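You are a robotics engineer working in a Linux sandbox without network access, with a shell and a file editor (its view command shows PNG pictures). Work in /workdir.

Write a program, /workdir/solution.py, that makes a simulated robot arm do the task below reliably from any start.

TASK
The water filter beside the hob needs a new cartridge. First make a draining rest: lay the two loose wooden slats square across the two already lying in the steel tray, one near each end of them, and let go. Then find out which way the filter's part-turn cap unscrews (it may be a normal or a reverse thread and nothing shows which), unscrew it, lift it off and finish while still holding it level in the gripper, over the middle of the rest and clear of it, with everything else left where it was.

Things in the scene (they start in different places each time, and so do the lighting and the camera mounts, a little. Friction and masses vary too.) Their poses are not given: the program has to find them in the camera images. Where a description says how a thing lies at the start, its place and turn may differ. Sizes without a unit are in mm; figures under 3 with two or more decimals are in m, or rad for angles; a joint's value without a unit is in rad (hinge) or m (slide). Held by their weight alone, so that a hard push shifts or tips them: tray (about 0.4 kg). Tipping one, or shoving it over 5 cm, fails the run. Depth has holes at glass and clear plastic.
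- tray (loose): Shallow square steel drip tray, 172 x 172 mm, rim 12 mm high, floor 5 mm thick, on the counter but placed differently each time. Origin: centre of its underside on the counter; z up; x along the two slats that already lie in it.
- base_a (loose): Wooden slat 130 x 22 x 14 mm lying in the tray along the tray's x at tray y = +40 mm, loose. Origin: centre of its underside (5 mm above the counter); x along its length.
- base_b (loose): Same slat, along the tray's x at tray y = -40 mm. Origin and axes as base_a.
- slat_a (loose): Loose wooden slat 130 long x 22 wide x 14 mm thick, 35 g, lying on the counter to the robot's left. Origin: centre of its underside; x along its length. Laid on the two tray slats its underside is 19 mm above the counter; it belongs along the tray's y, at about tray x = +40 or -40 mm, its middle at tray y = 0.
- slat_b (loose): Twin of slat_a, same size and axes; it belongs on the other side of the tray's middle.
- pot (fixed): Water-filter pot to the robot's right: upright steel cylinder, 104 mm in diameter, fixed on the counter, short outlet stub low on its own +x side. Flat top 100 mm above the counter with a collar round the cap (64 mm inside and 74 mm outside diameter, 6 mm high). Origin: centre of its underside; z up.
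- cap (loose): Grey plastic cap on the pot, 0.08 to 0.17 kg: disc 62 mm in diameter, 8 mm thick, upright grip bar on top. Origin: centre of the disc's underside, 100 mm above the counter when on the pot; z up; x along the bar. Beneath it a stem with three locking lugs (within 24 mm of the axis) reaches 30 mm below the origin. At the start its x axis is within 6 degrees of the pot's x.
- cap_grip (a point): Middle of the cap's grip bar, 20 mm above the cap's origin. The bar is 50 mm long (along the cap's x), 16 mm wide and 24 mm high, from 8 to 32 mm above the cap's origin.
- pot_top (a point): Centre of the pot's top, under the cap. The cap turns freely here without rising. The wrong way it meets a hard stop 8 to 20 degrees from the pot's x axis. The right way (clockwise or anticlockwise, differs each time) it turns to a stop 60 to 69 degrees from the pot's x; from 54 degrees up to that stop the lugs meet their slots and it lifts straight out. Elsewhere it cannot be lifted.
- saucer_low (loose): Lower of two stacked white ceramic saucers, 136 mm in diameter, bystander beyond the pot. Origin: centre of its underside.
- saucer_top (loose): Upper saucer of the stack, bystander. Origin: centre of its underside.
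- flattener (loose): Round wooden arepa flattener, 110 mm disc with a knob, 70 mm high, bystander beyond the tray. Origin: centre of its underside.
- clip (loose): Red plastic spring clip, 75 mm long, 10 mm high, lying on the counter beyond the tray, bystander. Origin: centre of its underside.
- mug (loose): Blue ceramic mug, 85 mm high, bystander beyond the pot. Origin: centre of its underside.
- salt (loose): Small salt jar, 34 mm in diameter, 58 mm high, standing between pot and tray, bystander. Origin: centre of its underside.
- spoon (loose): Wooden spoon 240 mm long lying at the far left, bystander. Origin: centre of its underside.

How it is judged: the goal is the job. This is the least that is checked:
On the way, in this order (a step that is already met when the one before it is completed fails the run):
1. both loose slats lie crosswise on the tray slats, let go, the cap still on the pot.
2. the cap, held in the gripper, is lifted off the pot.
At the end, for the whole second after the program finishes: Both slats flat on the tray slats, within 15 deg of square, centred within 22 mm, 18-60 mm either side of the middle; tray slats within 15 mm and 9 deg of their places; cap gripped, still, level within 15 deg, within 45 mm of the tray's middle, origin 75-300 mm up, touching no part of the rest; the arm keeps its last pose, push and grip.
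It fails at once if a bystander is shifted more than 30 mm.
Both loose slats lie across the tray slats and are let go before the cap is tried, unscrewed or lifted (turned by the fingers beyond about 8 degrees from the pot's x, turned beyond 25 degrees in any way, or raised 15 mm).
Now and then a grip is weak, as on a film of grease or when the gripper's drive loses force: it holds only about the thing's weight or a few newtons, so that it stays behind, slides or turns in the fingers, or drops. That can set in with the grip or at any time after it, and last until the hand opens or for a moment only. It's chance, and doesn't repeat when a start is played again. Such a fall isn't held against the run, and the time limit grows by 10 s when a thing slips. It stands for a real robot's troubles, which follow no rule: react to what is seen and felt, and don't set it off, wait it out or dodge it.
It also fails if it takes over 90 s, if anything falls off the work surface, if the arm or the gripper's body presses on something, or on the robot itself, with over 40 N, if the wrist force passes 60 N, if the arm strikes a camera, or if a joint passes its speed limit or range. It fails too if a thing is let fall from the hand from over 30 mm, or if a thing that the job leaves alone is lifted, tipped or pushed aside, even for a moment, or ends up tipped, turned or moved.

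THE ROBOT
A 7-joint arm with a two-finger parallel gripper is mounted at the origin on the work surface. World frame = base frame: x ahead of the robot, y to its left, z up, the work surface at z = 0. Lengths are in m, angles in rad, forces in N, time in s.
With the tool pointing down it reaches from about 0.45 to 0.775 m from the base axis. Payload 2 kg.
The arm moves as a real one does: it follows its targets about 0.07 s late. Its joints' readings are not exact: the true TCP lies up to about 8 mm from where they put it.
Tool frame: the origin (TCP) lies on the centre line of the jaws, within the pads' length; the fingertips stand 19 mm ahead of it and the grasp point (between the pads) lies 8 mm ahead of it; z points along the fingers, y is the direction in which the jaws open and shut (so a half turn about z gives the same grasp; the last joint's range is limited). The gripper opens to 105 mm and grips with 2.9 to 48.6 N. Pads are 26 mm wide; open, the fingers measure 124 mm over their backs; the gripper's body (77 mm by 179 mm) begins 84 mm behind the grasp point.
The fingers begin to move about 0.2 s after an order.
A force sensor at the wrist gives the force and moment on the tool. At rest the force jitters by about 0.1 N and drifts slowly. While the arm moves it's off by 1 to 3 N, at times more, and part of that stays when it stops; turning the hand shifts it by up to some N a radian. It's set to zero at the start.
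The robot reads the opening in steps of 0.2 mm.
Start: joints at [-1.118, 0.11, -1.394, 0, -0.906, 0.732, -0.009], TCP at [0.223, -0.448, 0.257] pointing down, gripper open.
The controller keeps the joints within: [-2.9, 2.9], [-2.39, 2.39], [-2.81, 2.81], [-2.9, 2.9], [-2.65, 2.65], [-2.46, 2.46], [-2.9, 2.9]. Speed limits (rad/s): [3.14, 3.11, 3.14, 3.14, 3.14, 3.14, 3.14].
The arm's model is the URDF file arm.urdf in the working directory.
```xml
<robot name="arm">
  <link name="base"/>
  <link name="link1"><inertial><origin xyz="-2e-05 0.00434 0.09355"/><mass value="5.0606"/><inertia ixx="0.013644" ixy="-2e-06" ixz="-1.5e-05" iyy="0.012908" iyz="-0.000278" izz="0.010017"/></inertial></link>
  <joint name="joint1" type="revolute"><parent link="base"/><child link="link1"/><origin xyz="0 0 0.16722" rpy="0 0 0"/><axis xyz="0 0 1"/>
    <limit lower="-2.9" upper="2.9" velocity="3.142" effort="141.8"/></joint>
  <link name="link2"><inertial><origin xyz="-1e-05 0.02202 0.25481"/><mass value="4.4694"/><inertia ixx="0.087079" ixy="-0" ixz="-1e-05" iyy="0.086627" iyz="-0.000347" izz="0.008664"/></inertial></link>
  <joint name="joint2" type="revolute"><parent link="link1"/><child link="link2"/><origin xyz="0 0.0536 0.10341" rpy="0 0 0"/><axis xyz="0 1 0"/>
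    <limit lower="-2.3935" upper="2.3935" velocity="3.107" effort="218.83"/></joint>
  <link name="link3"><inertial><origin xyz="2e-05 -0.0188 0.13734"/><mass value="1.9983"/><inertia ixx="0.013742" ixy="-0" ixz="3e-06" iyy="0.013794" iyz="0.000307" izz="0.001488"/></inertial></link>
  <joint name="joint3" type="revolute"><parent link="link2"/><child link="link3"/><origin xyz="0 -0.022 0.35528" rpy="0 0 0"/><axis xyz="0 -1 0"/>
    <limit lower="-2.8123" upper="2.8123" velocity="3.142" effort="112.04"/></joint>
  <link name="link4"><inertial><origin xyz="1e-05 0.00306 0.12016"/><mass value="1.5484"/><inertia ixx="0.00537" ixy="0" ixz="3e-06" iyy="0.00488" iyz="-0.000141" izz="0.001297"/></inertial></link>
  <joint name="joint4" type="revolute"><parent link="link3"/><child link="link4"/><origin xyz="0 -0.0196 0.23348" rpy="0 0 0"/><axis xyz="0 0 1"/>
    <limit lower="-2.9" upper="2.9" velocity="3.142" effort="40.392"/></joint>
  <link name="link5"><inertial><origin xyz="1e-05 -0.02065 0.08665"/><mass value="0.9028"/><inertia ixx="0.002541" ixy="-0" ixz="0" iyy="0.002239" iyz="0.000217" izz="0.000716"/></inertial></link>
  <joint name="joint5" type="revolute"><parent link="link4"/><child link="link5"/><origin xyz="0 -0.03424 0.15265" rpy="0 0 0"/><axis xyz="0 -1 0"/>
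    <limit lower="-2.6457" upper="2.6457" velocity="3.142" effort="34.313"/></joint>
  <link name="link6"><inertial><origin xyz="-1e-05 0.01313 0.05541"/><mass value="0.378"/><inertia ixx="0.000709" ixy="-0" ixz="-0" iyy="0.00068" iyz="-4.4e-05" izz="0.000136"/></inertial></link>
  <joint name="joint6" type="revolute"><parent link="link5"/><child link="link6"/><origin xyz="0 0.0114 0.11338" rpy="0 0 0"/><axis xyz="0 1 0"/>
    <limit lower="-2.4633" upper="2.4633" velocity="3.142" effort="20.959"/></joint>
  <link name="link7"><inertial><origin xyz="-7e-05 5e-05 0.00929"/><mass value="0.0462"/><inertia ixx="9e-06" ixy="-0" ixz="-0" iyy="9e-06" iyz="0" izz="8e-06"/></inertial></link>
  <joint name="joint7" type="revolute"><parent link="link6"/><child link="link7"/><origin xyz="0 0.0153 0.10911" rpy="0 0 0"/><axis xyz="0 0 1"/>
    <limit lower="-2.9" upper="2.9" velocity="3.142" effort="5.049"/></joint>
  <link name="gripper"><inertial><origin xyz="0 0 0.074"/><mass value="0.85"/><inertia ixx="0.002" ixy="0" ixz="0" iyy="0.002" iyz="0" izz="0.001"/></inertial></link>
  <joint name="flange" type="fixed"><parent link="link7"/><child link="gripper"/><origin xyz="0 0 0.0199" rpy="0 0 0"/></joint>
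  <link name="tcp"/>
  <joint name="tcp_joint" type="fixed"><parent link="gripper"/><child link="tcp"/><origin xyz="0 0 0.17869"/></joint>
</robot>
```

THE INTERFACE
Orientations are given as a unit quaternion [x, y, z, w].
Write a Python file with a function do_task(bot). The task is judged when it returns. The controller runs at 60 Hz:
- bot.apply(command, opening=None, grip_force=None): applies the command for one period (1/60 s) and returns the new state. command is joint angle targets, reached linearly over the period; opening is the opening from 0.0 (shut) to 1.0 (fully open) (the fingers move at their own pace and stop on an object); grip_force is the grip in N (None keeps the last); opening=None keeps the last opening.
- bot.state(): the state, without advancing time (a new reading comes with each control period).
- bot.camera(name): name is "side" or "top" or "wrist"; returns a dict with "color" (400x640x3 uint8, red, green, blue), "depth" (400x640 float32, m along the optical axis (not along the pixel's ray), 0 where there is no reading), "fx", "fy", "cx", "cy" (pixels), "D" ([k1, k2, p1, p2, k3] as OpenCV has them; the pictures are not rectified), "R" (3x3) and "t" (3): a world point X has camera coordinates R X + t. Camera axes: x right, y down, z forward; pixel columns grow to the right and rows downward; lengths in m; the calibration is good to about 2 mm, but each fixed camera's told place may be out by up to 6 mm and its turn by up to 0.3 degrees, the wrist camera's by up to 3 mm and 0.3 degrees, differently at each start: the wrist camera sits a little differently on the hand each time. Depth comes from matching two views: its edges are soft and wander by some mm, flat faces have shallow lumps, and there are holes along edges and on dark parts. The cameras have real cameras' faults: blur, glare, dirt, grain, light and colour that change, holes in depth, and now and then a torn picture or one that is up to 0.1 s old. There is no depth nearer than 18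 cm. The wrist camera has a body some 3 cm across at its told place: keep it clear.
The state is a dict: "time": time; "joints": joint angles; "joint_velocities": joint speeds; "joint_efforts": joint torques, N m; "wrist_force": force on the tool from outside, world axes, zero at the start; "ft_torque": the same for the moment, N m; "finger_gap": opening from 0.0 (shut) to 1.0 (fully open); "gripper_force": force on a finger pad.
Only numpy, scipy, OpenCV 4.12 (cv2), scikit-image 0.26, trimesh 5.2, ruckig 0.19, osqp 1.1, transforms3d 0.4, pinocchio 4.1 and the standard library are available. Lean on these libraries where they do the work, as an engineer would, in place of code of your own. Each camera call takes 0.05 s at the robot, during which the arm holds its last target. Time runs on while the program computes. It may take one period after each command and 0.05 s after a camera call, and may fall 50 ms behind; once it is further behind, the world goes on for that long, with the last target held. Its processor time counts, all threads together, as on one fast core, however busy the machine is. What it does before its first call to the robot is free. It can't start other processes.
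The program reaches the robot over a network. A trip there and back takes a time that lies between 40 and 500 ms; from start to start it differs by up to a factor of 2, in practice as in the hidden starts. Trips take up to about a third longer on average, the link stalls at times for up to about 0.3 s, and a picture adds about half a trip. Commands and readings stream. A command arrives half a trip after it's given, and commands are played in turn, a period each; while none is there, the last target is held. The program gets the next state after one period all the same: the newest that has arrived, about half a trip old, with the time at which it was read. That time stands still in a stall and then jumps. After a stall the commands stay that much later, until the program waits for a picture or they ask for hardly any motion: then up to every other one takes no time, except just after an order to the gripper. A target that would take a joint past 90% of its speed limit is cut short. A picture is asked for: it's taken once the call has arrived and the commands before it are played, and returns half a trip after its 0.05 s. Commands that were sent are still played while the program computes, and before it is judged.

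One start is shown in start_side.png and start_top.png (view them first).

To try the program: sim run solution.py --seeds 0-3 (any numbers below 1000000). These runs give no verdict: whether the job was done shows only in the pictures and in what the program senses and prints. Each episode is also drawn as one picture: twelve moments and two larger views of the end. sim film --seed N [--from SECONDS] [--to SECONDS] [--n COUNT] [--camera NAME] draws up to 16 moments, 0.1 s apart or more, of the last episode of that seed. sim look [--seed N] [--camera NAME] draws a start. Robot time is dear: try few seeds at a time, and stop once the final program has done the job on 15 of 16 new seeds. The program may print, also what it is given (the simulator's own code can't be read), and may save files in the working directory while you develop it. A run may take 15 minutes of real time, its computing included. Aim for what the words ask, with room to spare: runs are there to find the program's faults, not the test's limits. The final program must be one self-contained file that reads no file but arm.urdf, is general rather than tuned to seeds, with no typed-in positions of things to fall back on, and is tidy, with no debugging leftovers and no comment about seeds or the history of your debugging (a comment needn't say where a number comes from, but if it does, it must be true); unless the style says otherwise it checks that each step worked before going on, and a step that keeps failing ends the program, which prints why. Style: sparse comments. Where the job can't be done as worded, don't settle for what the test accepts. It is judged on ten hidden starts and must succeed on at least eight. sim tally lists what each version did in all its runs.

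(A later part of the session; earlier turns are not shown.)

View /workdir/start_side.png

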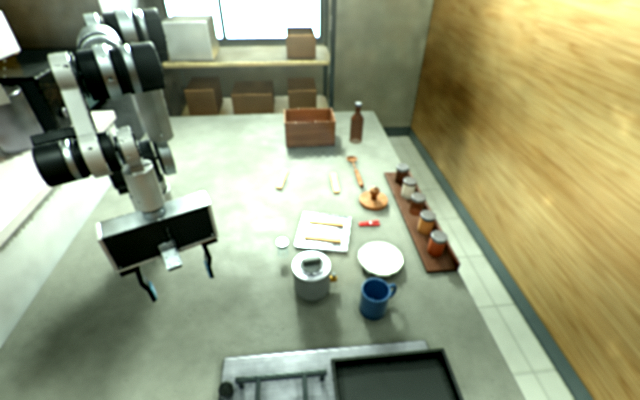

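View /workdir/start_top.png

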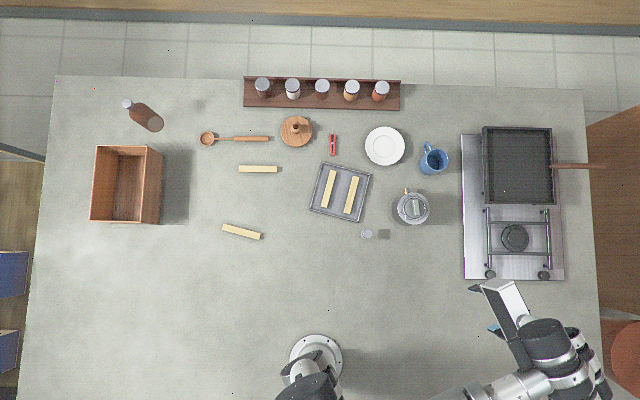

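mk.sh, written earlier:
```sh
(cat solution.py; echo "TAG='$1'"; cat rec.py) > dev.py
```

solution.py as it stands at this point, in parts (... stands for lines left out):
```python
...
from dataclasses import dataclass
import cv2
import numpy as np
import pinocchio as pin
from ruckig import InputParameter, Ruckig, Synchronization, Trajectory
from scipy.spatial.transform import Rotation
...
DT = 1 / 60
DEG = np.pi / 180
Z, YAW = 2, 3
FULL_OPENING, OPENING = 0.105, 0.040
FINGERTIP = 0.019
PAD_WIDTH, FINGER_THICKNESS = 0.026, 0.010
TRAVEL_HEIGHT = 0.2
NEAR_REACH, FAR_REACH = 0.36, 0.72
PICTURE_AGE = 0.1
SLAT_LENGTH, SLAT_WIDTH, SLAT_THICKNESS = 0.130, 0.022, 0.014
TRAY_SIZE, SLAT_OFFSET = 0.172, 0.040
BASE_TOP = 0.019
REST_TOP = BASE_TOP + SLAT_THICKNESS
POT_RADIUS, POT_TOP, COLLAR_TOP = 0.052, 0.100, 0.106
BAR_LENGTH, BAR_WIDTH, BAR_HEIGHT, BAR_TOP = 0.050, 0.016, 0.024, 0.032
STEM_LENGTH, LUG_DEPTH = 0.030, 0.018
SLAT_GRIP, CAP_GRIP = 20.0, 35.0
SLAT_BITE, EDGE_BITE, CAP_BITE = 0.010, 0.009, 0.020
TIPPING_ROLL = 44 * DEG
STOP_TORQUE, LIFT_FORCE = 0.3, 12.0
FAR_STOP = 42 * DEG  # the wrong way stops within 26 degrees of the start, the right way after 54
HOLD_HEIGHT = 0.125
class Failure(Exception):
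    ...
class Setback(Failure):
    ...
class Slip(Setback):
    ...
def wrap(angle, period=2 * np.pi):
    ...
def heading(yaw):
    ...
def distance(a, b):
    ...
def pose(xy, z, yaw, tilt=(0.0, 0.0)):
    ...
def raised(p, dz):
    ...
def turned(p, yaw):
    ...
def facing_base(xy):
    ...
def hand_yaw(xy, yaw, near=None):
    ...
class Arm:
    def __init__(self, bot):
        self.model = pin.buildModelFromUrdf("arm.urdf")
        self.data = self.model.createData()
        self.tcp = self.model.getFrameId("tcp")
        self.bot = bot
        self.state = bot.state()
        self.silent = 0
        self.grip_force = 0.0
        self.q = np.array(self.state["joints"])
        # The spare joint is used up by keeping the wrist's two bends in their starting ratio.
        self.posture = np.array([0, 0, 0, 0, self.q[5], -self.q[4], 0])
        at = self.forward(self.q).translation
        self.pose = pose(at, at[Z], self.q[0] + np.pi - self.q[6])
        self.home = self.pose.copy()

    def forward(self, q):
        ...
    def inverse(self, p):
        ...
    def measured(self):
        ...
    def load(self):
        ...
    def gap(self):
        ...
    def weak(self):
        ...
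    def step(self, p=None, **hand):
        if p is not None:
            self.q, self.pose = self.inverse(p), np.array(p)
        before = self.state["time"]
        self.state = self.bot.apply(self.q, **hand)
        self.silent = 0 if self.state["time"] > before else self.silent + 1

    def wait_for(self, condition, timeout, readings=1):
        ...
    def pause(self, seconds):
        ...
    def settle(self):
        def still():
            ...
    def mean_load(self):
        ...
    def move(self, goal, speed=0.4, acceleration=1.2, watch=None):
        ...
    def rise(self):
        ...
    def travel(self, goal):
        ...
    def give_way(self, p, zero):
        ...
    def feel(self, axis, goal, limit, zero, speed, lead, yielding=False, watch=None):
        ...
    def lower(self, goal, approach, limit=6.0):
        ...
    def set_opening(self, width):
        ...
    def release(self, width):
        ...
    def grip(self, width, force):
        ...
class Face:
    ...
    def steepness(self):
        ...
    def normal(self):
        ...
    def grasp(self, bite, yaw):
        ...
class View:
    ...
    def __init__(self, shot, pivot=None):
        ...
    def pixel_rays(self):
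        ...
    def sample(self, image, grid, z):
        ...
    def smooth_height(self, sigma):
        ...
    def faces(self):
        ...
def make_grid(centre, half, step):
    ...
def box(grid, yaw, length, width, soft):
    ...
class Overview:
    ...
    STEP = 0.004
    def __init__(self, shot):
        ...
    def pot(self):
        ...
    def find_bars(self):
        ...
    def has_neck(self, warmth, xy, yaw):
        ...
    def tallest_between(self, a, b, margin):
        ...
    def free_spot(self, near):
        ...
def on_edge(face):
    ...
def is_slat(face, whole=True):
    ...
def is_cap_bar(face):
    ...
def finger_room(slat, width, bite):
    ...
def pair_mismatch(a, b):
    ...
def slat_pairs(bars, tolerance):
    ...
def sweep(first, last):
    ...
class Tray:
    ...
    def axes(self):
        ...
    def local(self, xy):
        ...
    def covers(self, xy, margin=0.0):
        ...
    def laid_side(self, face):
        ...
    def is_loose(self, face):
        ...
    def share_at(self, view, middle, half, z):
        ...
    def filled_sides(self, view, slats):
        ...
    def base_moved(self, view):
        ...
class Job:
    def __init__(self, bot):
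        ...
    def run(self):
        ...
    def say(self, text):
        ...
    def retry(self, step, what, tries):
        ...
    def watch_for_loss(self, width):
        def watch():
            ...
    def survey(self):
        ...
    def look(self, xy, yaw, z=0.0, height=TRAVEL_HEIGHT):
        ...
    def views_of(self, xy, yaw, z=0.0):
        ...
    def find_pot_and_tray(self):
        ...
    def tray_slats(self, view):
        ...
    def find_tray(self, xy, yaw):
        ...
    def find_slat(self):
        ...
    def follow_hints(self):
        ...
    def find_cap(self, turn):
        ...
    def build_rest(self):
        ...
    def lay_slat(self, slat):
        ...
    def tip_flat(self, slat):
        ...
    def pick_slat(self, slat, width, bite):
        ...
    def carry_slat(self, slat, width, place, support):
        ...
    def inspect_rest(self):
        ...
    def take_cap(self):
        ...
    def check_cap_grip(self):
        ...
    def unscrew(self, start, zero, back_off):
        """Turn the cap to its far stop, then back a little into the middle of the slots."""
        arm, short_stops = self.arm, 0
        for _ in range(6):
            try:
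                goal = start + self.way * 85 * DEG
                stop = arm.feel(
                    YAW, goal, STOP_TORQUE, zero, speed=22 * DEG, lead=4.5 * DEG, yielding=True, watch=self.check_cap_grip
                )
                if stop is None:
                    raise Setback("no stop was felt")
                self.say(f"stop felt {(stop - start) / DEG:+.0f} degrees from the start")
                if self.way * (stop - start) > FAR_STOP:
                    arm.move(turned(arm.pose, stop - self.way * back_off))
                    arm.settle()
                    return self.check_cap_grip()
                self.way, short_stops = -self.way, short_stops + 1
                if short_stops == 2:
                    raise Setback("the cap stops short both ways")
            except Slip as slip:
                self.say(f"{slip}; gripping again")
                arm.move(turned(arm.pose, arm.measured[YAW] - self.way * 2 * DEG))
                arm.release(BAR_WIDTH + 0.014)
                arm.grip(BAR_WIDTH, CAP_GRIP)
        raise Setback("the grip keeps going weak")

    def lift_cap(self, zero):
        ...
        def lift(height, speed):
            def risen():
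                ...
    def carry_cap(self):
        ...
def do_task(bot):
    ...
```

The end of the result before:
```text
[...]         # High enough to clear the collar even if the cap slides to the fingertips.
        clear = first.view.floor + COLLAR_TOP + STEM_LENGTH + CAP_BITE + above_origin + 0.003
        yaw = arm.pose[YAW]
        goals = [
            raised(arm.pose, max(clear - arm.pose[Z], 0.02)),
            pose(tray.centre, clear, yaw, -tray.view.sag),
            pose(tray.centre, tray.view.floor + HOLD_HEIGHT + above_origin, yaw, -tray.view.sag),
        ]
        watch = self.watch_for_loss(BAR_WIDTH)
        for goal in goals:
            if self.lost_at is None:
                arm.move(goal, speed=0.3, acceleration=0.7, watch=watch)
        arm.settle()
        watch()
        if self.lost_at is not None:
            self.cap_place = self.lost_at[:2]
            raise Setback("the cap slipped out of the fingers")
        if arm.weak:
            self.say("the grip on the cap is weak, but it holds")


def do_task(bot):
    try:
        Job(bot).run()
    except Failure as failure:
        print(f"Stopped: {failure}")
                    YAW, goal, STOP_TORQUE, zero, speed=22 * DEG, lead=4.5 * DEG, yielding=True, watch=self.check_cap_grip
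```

```bash
cd /workdir; python - <<'E'
s=open('solution.py').read()
def rep(a,b):
    global s
    assert s.count(a)==1,(s.count(a),a)
    s=s.replace(a,b)
rep('''        arm, short_stops = self.arm, 0
''','''        arm, watch, short_stops = self.arm, self.check_cap_grip, 0
''')
rep('''arm.feel(
                    YAW, goal, STOP_TORQUE, zero, speed=22 * DEG, lead=4.5 * DEG, yielding=True, watch=self.check_cap_grip
                )''','''arm.feel(YAW, goal, STOP_TORQUE, zero, 22 * DEG, lead=4.5 * DEG, yielding=True, watch=watch)''')
rep("        self.silent = 0\n","        self.silent = 0  # periods since the last new reading\n")
open('solution.py','w').write(s)
E
sed -n 376,604p solution.py
(cat solution.py; cat <<'E'

def do_task(bot):
    j=Job(bot); Overview.find_bars=lambda s:[]
    j.find_pot_and_tray(); j.say(f'tray {j.tray.centre}')
    s=j.find_slat(); j.say(f'slat {s.centre}')
E
) > dev.py; sim run dev.py --seeds 43
```

```text
            xy = np.array([m["m10"], m["m01"]]) / m["m00"] / 1000
            short, long = np.sqrt(12 * spread) / 1000
            yaw = np.arctan2(axes[1, 1], axes[0, 1])
            faces.append(Face(np.r_[xy, plane @ [*xy, 1]], yaw, long, short, plane[:2], self))
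        return faces


def make_grid(centre, half, step):
    nx, ny = np.round(np.broadcast_to(half, 2) / step).astype(int)
    return np.dstack(np.meshgrid(np.arange(-nx, nx + 1), np.arange(-ny, ny + 1), indexing="ij")) * step + centre


def box(grid, yaw, length, width, soft):
    along, across = np.abs(grid @ heading(yaw)), np.abs(grid @ heading(yaw + np.pi / 2))
    return np.clip(np.minimum(length / 2 - along, width / 2 - across) / soft + 0.5, 0, 1).astype(np.float32)


class Overview:
    """Rough places of things within reach, from the overhead camera."""

    STEP = 0.004

    def __init__(self, shot):
        self.view = View(shot)
        self.grid = make_grid((0.5, 0), (0.32, 0.7), self.STEP)
        reach = np.linalg.norm(self.grid, axis=2)
        self.reachable = (reach > 0.3) & (reach < 0.79)
        height = np.nan_to_num(self.view.height)
        self.points = self.view.points[self.view.seen & (np.abs(height - cv2.medianBlur(height, 5)) < 0.006)]
        self.bars = self.find_bars()

    def pot(self):
        height = self.view.sample(self.view.height, self.grid, POT_TOP)
        top = np.where(np.isnan(height), 0.5, np.abs(height - POT_TOP - BAR_TOP / 3) < 0.025)
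        tall = (height > POT_TOP - 0.02).astype(float)
        radius = np.linalg.norm(make_grid((0, 0), 0.08, self.STEP), axis=2)
        disc, ring = radius < POT_RADIUS - 0.003, (radius > POT_RADIUS + 0.003) & (radius < 0.08)
        score = cv2.filter2D(top, -1, disc / disc.sum()) - cv2.filter2D(tall, -1, ring / ring.sum())
        score *= self.reachable
        if score.max() < 0.55:
            raise Setback("the pot is not in the overhead picture")
        return self.grid[np.unravel_index(score.argmax(), score.shape)]

    def find_bars(self):
        """Places and headings of things shaped and coloured like a slat, likeliest first."""
        log = np.log(self.view.shot["color"].astype(np.float32) + 8)
        warmth = np.nan_to_num(self.view.sample(log[..., 0] - log[..., 2], self.grid, SLAT_THICKNESS))
        height = np.nan_to_num(self.view.sample(self.view.height, self.grid, SLAT_THICKNESS)).clip(-0.01, 0.05)
        patch, yaws, scores = make_grid((0, 0), 0.084, self.STEP), np.arange(0, 180, 7.5) * DEG, []
        for yaw in yaws:
            window = box(patch, yaw, SLAT_LENGTH + 0.03, SLAT_WIDTH + 0.024, self.STEP)
            window /= window.sum()
            shape = box(patch, yaw, SLAT_LENGTH, SLAT_WIDTH, 0.006)
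            shape -= (shape * window).sum()
            kernel = shape * window / np.sqrt((shape**2 * window).sum())
            score = 0
            for image, noise in ((warmth, 0.02), (height, 0.002)):
                spread = cv2.filter2D(image**2, -1, window) - cv2.filter2D(image, -1, window) ** 2
                score = score + cv2.filter2D(image, -1, kernel) / np.sqrt(spread.clip(0) + noise**2) / 2
            scores.append(score)
        best, turn = np.max(scores, 0) * self.reachable, np.argmax(scores, 0)
        bars = []
        while best.max() > 0.4 and len(bars) < 7:
            i = np.unravel_index(best.argmax(), best.shape)
            xy, yaw = self.grid[i], yaws[turn[i]]
            bars.append((best[i] - 0.3 * self.has_neck(warmth, xy, yaw), xy, yaw))
            best[box(self.grid - xy, yaw, 0.2, 0.05, self.STEP) > 0] = 0
        return [bar[1:] for bar in sorted(bars, key=lambda bar: -bar[0])]

    def has_neck(self, warmth, xy, yaw):
        """Whether the wood goes on past one end, as it does on the spoon's handle."""
        strip = make_grid((0, 0), (0.12, 0.024), self.STEP) @ [heading(yaw), heading(yaw + np.pi / 2)] + xy
        index = ((strip - self.grid[0, 0]) / self.STEP).astype(np.float32)
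        across = cv2.blur(cv2.remap(warmth, index[..., 1], index[..., 0], cv2.INTER_LINEAR), (1, 3))
        ridge = across[:, 3:-3].max(1) - np.median(across[:, [0, 1, -2, -1]])
        return max(ridge[:12].min(), ridge[-12:].min()) > 0.3 * np.median(ridge[20:-20])

    def tallest_between(self, a, b, margin):
        """Height of the tallest thing along a path, ignoring stray readings."""
        offset = b[:2] - a[:2]
        length, yaw = np.linalg.norm(offset) + 2 * margin, np.arctan2(offset[1], offset[0])
        inside = box(self.points[:, :2] - (a[:2] + b[:2]) / 2, yaw, length, 2 * margin, self.STEP) > 0
        return np.sort(self.points[inside, Z])[-8:].min(initial=POT_TOP + BAR_TOP)

    def free_spot(self, near):
        """A bare place, with bare counter beyond it for the leaning hand; as place and azimuth."""
        spots = [(r * heading(a), a) for r in (0.4, 0.45) for a in np.arange(-10, 90, 5) * DEG]
        for xy, azimuth in sorted(spots, key=lambda spot: distance(spot[0], near)):
            beyond = xy + 0.12 * heading(azimuth)
            if all(min(distance(bar[0], xy), distance(bar[0], beyond)) > 0.15 for bar in self.bars):
                if self.tallest_between(xy, beyond, 0.09) < 0.016:
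                    return xy, azimuth
        raise Failure("there is no free room in which to tip the slat over")


def on_edge(face):
    return face.width < (SLAT_WIDTH + SLAT_THICKNESS) / 2


def is_slat(face, whole=True):
    if on_edge(face):
        # The spoon's handle is as narrow, but shorter and lower.
        width, lowest, shortest = SLAT_THICKNESS, SLAT_WIDTH - 0.0012, SLAT_LENGTH - 0.011
    else:
        width, lowest, shortest = SLAT_WIDTH, SLAT_THICKNESS - 0.002, SLAT_LENGTH - 0.014
    long_enough = face.length > (shortest if whole else SLAT_LENGTH / 2)
    sized = long_enough and face.length < SLAT_LENGTH + 0.012 and -0.0035 < face.width - width < 0.007
    return sized and face.steepness < 0.55 and lowest < face.centre[Z] < 0.07


def is_cap_bar(face):
    if abs(face.length - BAR_LENGTH) > 0.008 or abs(face.width - BAR_WIDTH) > 0.006 or face.steepness > 0.5:
        return False
    points = face.view.points[face.view.seen] - face.centre
    points = points[np.linalg.norm(points, axis=1) < 0.05]
    below = -points @ face.normal
    around = np.linalg.norm(np.cross(points, face.normal), axis=1) < 0.028
    disc = below[around & (below > 0.006)]
    return len(disc) > 100 and np.mean(np.abs(disc - BAR_HEIGHT) < 0.004) > 0.6


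def finger_room(slat, width, bite):
    """Shift along a slat and opening at which both fingers have free room beside it."""
    points = slat.view.points[slat.view.seen] - slat.centre
    points = points[np.linalg.norm(points[:, :2], axis=1) < 0.08]
    depth = bite + 0.003 if on_edge(slat) else SLAT_THICKNESS - 0.006
    points = points[points[:, Z] - points[:, :2] @ slat.slope > -depth]
    along, across = points[:, :2] @ heading(slat.yaw), np.abs(points[:, :2] @ heading(slat.yaw + np.pi / 2))
    for shift in (0, 0.012, -0.012, 0.025, -0.025, 0.04, -0.04):
        for opening in (width + 0.018, width + 0.012):
            beside = (across > width / 2 + 0.005) & (across < opening / 2 + FINGER_THICKNESS + 0.005)
            if np.sum(beside & (np.abs(along - shift) < PAD_WIDTH / 2 + 0.004)) < 12:
                return shift, opening
    return 0, width + 0.012


def pair_mismatch(a, b):
    """How far two (place, heading) bars are from lying as the tray's slats do, in metres."""
    offset, turn = b[0][:2] - a[0][:2], wrap(b[1] - a[1], np.pi)
    yaw = a[1] + turn / 2
    apart = abs(offset @ heading(yaw + np.pi / 2))
    return np.linalg.norm([offset @ heading(yaw), apart - 2 * SLAT_OFFSET, turn * SLAT_LENGTH / 2])


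def slat_pairs(bars, tolerance):
    """Middles and headings of the pairs of bars that lie as the tray's slats do."""
    pairs = [(a, b) for i, a in enumerate(bars) for b in bars[:i] if pair_mismatch(a, b) < tolerance]
    return [((a[0][:2] + b[0][:2]) / 2, a[1] + wrap(b[1] - a[1], np.pi) / 2) for a, b in pairs]


def sweep(first, last):
    """Places and headings along the arm's working arc, for searching with the wrist camera."""
    return [(0.57 * heading(azimuth), azimuth + np.pi / 2) for azimuth in np.arange(first, last, 10 * DEG)]


@dataclass
class Tray:
    centre: np.ndarray
    yaw: float
    view: View

    @property
    def axes(self):
        return np.array([heading(self.yaw), heading(self.yaw + np.pi / 2)])

    def local(self, xy):
        return self.axes @ (xy[:2] - self.centre)

    def covers(self, xy, margin=0.0):
        return np.abs(self.local(xy)).max() < TRAY_SIZE / 2 + margin

    def laid_side(self, face):
        """The end of the tray at which a slat lies as it should, or 0."""
        x, y = self.local(face.centre)
        placed = abs(y) < 0.013 and abs(abs(x) - SLAT_OFFSET) < 0.012
        flat = abs(face.centre[Z] - REST_TOP) < 0.004 and abs(face.slope @ heading(face.yaw)) < 0.05
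        square = abs(wrap(face.yaw - self.yaw - np.pi / 2, np.pi)) < 8 * DEG
        return int(np.sign(x)) if placed and flat and square and not on_edge(face) else 0

    def is_loose(self, face):
        level = abs(face.slope @ heading(face.yaw)) < 0.04
        if level and not on_edge(face) and abs(face.centre[Z] - BASE_TOP - 0.001) < 0.0035:
            # Level at this height: one of the tray's own slats or, off the tray, the spoon's handle.
            lengthwise = abs(wrap(face.yaw - self.yaw, np.pi)) < 20 * DEG
            in_place = lengthwise and abs(abs(self.local(face.centre)[1]) - SLAT_OFFSET) < 0.017
            return self.covers(face.centre) and not in_place
        return not self.laid_side(face)

    def share_at(self, view, middle, half, z):
        """The share of a strip of the tray that is seen at height z; None if too little is seen."""
        height = view.sample(view.height, make_grid(middle, half, 0.002) @ self.axes + self.centre, z)
        seen = height[~np.isnan(height)]
        return np.mean(np.abs(seen - z) < 0.004) if len(seen) > height.size / 2 else None

    def filled_sides(self, view, slats):
        sides = {self.laid_side(face) for face in slats} - {0}
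        for side in (1, -1):
            if (self.share_at(view, (side * SLAT_OFFSET, 0), (0.002, 0.052), REST_TOP) or 0) > 0.92:
                sides.add(side)
        return sides

    def base_moved(self, view):
        for side in (1, -1):
            strips = [(0, side * SLAT_OFFSET + shift) for shift in (-0.008, 0, 0.008)]
            shares = [self.share_at(view, middle, (0.012, 0.002), BASE_TOP) for middle in strips]
            if None not in shares and max(shares) < 0.5:
                return True
        return False


# ---------------------------------------------------------------- the job


class Job:
    def __init__(self, bot):
        self.bot, self.arm = bot, Arm(bot)
        self.overview = self.tray = self.first_cap = self.cap_place = self.lost_at = None
        self.hints = []
        self.empty_sides = {1, -1}
        self.way = 1

    def run(self):
        self.retry(self.find_pot_and_tray, "finding the pot and the tray", 3)
        self.build_rest()
        self.say("both slats lie across the tray")
        self.retry(self.take_cap, "taking the cap", 4)
        self.say("the cap is held over the rest")

    def say(self, text):
seed 43: ran (20.28 s)
  peaks (forces smoothed over 0.04 s; joint_speed as a share of its limit): {'wrist_N': 3.61, 'joint_speed': 0.72}
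  printed:
      7.7 s  tray [ 0.53928066 -0.07806578]
     18.8 s  slat [0.61830459 0.31994306 0.01419783]
seed 43 drawn, picture: /workdir/pics/film_27_43.png
1 run
```

```bash
cd /workdir; md5sum solution.py; sim run solution.py --seeds 1000-1007
```

```text
07facd0826f0e64f37ccbc93d67290e2  solution.py
seed 1000: ran (53.63 s, 0.42 s of it while the program computed)
  peaks (forces smoothed over 0.04 s; joint_speed as a share of its limit): {'wrist_N': 16.84, 'joint_speed': 0.72}
  printed:
     11.7 s  laying a slat: the slat slipped out of the fingers
     36.3 s  both slats lie across the tray
     42.2 s  the grip on the cap has gone weak; gripping again
     47.2 s  stop felt +70 degrees from the start
     52.2 s  the cap is held over the rest
seed 1001: ran (44.03 s, 0.4 s of it while the program computed)
  peaks (forces smoothed over 0.04 s; joint_speed as a share of its limit): {'wrist_N': 6.36, 'joint_speed': 0.65}
  printed:
     28.9 s  both slats lie across the tray
     37.6 s  stop felt +69 degrees from the start
     42.6 s  the cap is held over the rest
seed 1002: ran (47.17 s, 0.41 s of it while the program computed)
  peaks (forces smoothed over 0.04 s; joint_speed as a share of its limit): {'wrist_N': 11.95, 'joint_speed': 0.54}
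  printed:
     28.7 s  both slats lie across the tray
     35.7 s  stop felt +23 degrees from the start
     40.6 s  stop felt -61 degrees from the start
     45.8 s  the cap is held over the rest
seed 1003: ran (55.14 s, 0.42 s of it while the program computed)
  peaks (forces smoothed over 0.04 s; joint_speed as a share of its limit): {'wrist_N': 12.57, 'joint_speed': 0.53}
  printed:
     12.4 s  laying a slat: the slat slipped out of the fingers
     39.2 s  both slats lie across the tray
     48.4 s  stop felt +66 degrees from the start
     53.7 s  the cap is held over the rest
seed 1004: ran (48.38 s, 0.39 s of it while the program computed)
  peaks (forces smoothed over 0.04 s; joint_speed as a share of its limit): {'wrist_N': 13.1, 'joint_speed': 0.71}
  printed:
     31.0 s  both slats lie across the tray
     37.3 s  stop felt +14 degrees from the start
     42.0 s  stop felt -70 degrees from the start
     46.8 s  the cap is held over the rest
seed 1005: ran (49.95 s, 0.4 s of it while the program computed)
  peaks (forces smoothed over 0.04 s; joint_speed as a share of its limit): {'wrist_N': 12.65, 'joint_speed': 0.56}
  printed:
     33.1 s  both slats lie across the tray
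     39.0 s  stop felt +14 degrees from the start
     43.6 s  stop felt -69 degrees from the start
     48.6 s  the cap is held over the rest
seed 1006: ran (43.74 s, 0.42 s of it while the program computed)
  peaks (forces smoothed over 0.04 s; joint_speed as a share of its limit): {'wrist_N': 14.39, 'joint_speed': 0.58}
  printed:
     28.8 s  both slats lie across the tray
     37.8 s  stop felt +67 degrees from the start
     42.4 s  the cap is held over the rest
seed 1007: ran (45.52 s, 0.42 s of it while the program computed)
  peaks (forces smoothed over 0.04 s; joint_speed as a share of its limit): {'wrist_N': 11.14, 'joint_speed': 0.69}
  printed:
     27.9 s  both slats lie across the tray
     34.8 s  stop felt +15 degrees from the start
     38.8 s  stop felt -68 degrees from the start
     44.2 s  the cap is held over the rest
seed 1000 drawn, picture: /workdir/pics/film_35_1000.png
seed 1001 drawn, picture: /workdir/pics/film_35_1001.png
seed 1002 drawn, picture: /workdir/pics/film_35_1002.png
seed 1003 drawn, picture: /workdir/pics/film_35_1003.png
seed 1004 drawn, picture: /workdir/pics/film_35_1004.png
seed 1005 drawn, picture: /workdir/pics/film_35_1005.png
seed 1006 drawn, picture: /workdir/pics/film_35_1006.png
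seed 1007 drawn, picture: /workdir/pics/film_35_1007.png
8 run
```

```bash
cd /workdir; cat > mont.py <<'E'
import cv2,numpy as np,sys,glob
T=[]
for s in sys.argv[1:]:
    im=cv2.imread(sorted(glob.glob(f'pics/film_*_{s}.png'))[-1])
    c=lambda a:cv2.resize(a[60:210,100:250],(300,300),interpolation=cv2.INTER_CUBIC)
    t=np.hstack([c(im[0:225,0:300]),c(im[450:675,900:1200]),im[675:975,130:470]]); cv2.putText(t,s,(5,20),0,.7,(0,255,255),2); T.append(t)
cv2.imwrite('m.png',np.vstack([np.hstack(T[k:k+2]) for k in range(0,len(T),2)]))
E
python mont.py $(seq 1000 1007)
```

View /workdir/m.png

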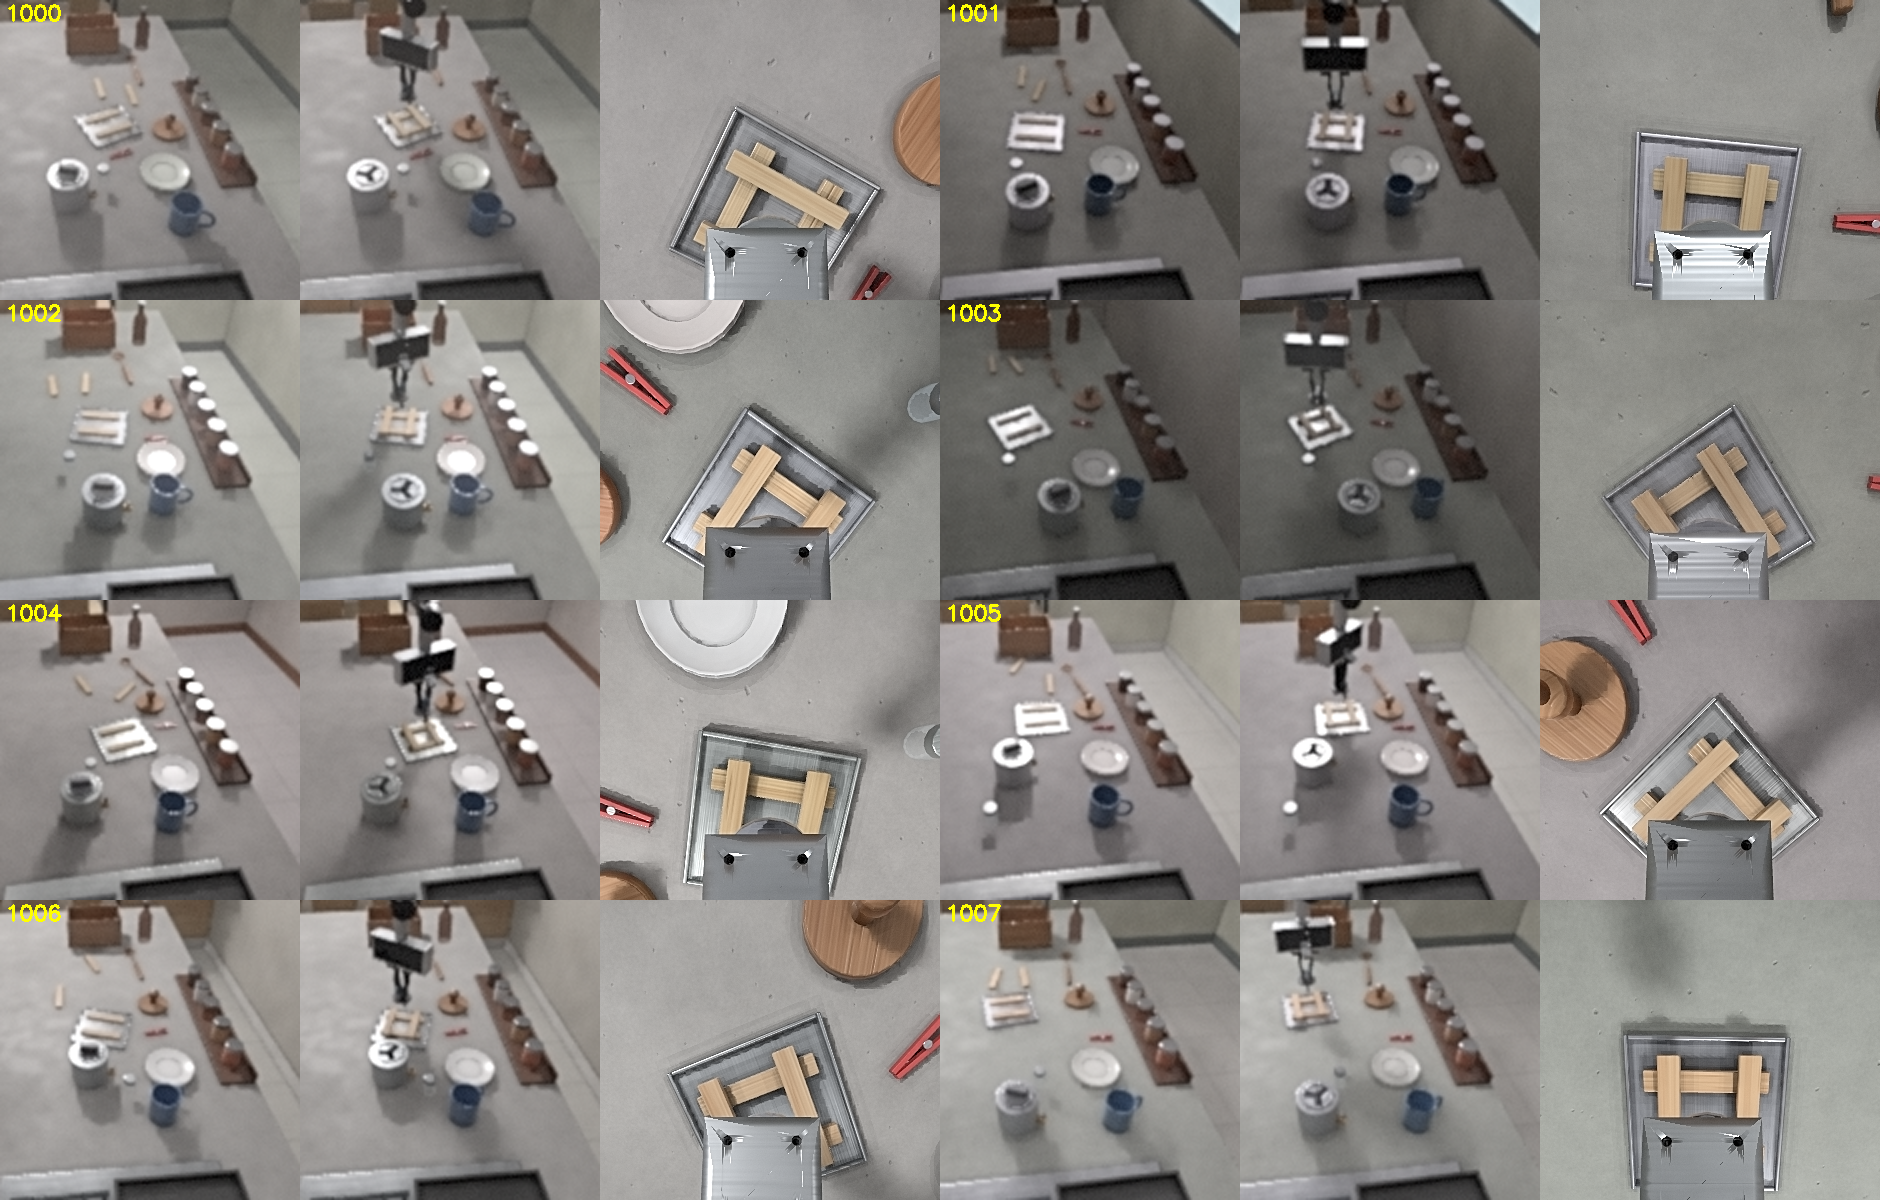

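```bash
cd /workdir; sim run solution.py --seeds 1008-1015; python mont.py $(seq 1008 1015)
```

View /workdir/m.png

```text
seed 1008: ran (48.44 s, 0.42 s of it while the program computed)
  peaks (forces smoothed over 0.04 s; joint_speed as a share of its limit): {'wrist_N': 3.28, 'joint_speed': 0.53}
  printed:
     30.1 s  both slats lie across the tray
     37.0 s  stop felt +18 degrees from the start
     41.5 s  stop felt -67 degrees from the start
     47.0 s  the cap is held over the rest
seed 1009: ran (53.51 s, 0.41 s of it while the program computed)
  peaks (forces smoothed over 0.04 s; joint_speed as a share of its limit): {'wrist_N': 20.7, 'joint_speed': 0.78}
  printed:
     11.2 s  laying a slat: the slat slipped out of the fingers
     35.6 s  both slats lie across the tray
     42.3 s  stop felt +15 degrees from the start
     47.1 s  stop felt -70 degrees from the start
     52.1 s  the cap is held over the rest
seed 1010: ran (48.42 s, 0.42 s of it while the program computed)
  peaks (forces smoothed over 0.04 s; joint_speed as a share of its limit): {'wrist_N': 13.15, 'joint_speed': 0.79}
  printed:
     31.1 s  both slats lie across the tray
     37.6 s  stop felt +15 degrees from the start
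     42.1 s  stop felt -69 degrees from the start
     47.0 s  the cap is held over the rest
seed 1011: ran (46.38 s, 0.41 s of it while the program computed)
  peaks (forces smoothed over 0.04 s; joint_speed as a share of its limit): {'wrist_N': 9.9, 'joint_speed': 0.68}
  printed:
     29.4 s  both slats lie across the tray
     36.2 s  stop felt +20 degrees from the start
     40.3 s  stop felt -63 degrees from the start
     45.0 s  the cap is held over the rest
seed 1012: ran (45.24 s, 0.4 s of it while the program computed)
  peaks (forces smoothed over 0.04 s; joint_speed as a share of its limit): {'wrist_N': 11.84, 'joint_speed': 0.75}
  printed:
     27.8 s  both slats lie across the tray
     34.3 s  stop felt +19 degrees from the start
     38.7 s  stop felt -64 degrees from the start
     43.9 s  the cap is held over the rest
seed 1013: ran (45.69 s, 0.39 s of it while the program computed)
  peaks (forces smoothed over 0.04 s; joint_speed as a share of its limit): {'wrist_N': 18.25, 'joint_speed': 0.62}
  printed:
     30.3 s  both slats lie across the tray
     39.2 s  stop felt +62 degrees from the start
     44.3 s  the cap is held over the rest
seed 1014: ran (47.01 s, 0.42 s of it while the program computed)
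  peaks (forces smoothed over 0.04 s; joint_speed as a share of its limit): {'wrist_N': 13.53, 'joint_speed': 0.59}
  printed:
     29.9 s  both slats lie across the tray
     36.0 s  stop felt +17 degrees from the start
     40.4 s  stop felt -67 degrees from the start
     45.7 s  the cap is held over the rest
seed 1015: ran (44.89 s, 0.42 s of it while the program computed)
  peaks (forces smoothed over 0.04 s; joint_speed as a share of its limit): {'wrist_N': 6.84, 'joint_speed': 0.64}
  printed:
     29.3 s  both slats lie across the tray
     38.3 s  stop felt +66 degrees from the start
     43.5 s  the cap is held over the rest
seed 1008 drawn, picture: /workdir/pics/film_43_1008.png
seed 1009 drawn, picture: /workdir/pics/film_43_1009.png
seed 1010 drawn, picture: /workdir/pics/film_43_1010.png
seed 1011 drawn, picture: /workdir/pics/film_43_1011.png
seed 1012 drawn, picture: /workdir/pics/film_43_1012.png
seed 1013 drawn, picture: /workdir/pics/film_43_1013.png
seed 1014 drawn, picture: /workdir/pics/film_43_1014.png
seed 1015 drawn, picture: /workdir/pics/film_43_1015.png
8 run
```

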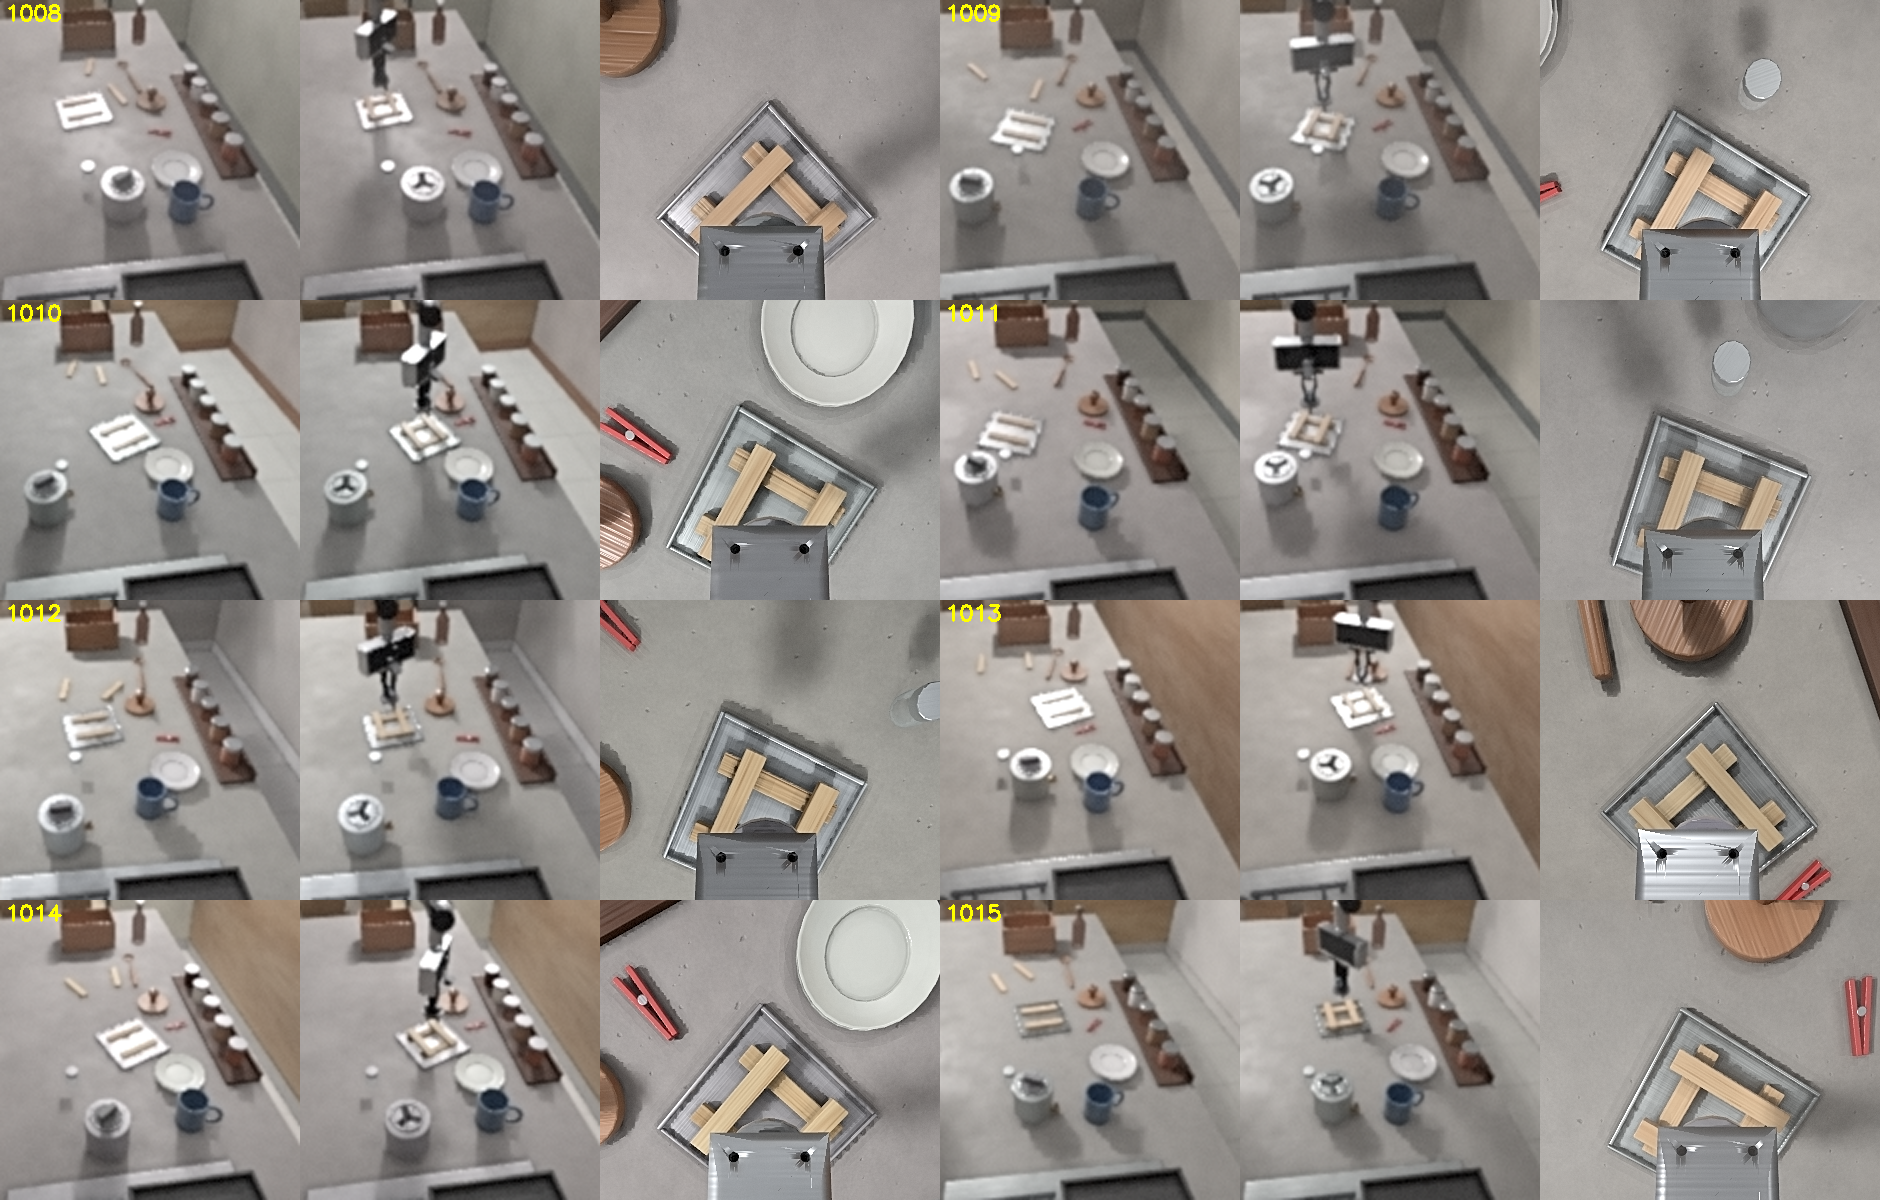

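```bash
cd /workdir; md5sum solution.py; sim tally | tail -8; mkdir -p dev; mv t[0-9]*.py p[0-9]*.py pl.py pj.py plot.py probe0.py core.py vis.py viz.py rec.py inj.py mont.py mk.sh dev*.py m.png m1.png looks data dev/ 2>/dev/null; rm -rf __pycache__; grep -n -i "seed\|debug" solution.py; ls
```

```text
07facd0826f0e64f37ccbc93d67290e2  solution.py
version 6, dev.py: 4 runs, on seeds 11,28-30; peak wrist force 11 N, highest fall 26 mm, largest shift of a thing to be left alone 0 mm
version 7, dev40.py: 1 runs, on seeds 40; peak wrist force 4 N, highest fall 27 mm, largest shift of a thing to be left alone 0 mm
version 8, dev41.py: 1 runs, on seeds 41; peak wrist force 8 N, highest fall 25 mm, largest shift of a thing to be left alone 0 mm
version 9, dev42.py: 1 runs, on seeds 42; peak wrist force 21 N, highest fall 27 mm, largest shift of a thing to be left alone 0 mm
version 10, dev40.py: 1 runs, on seeds 40; peak wrist force 14 N, highest fall 27 mm, largest shift of a thing to be left alone 0 mm
version 11, dev41.py: 1 runs, on seeds 41; peak wrist force 14 N, highest fall 25 mm, largest shift of a thing to be left alone 0 mm
version 12, dev.py: 1 runs, on seeds 43; peak wrist force 4 N, highest fall 0 mm, largest shift of a thing to be left alone 0 mm
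version 13, solution.py as it stands: 16 runs, on seeds 1000-1015; peak wrist force 21 N, highest fall 0 mm, largest shift of a thing to be left alone 0 mm
arm.urdf
dev
pics
solution.py
start_side.png
start_top.png
```

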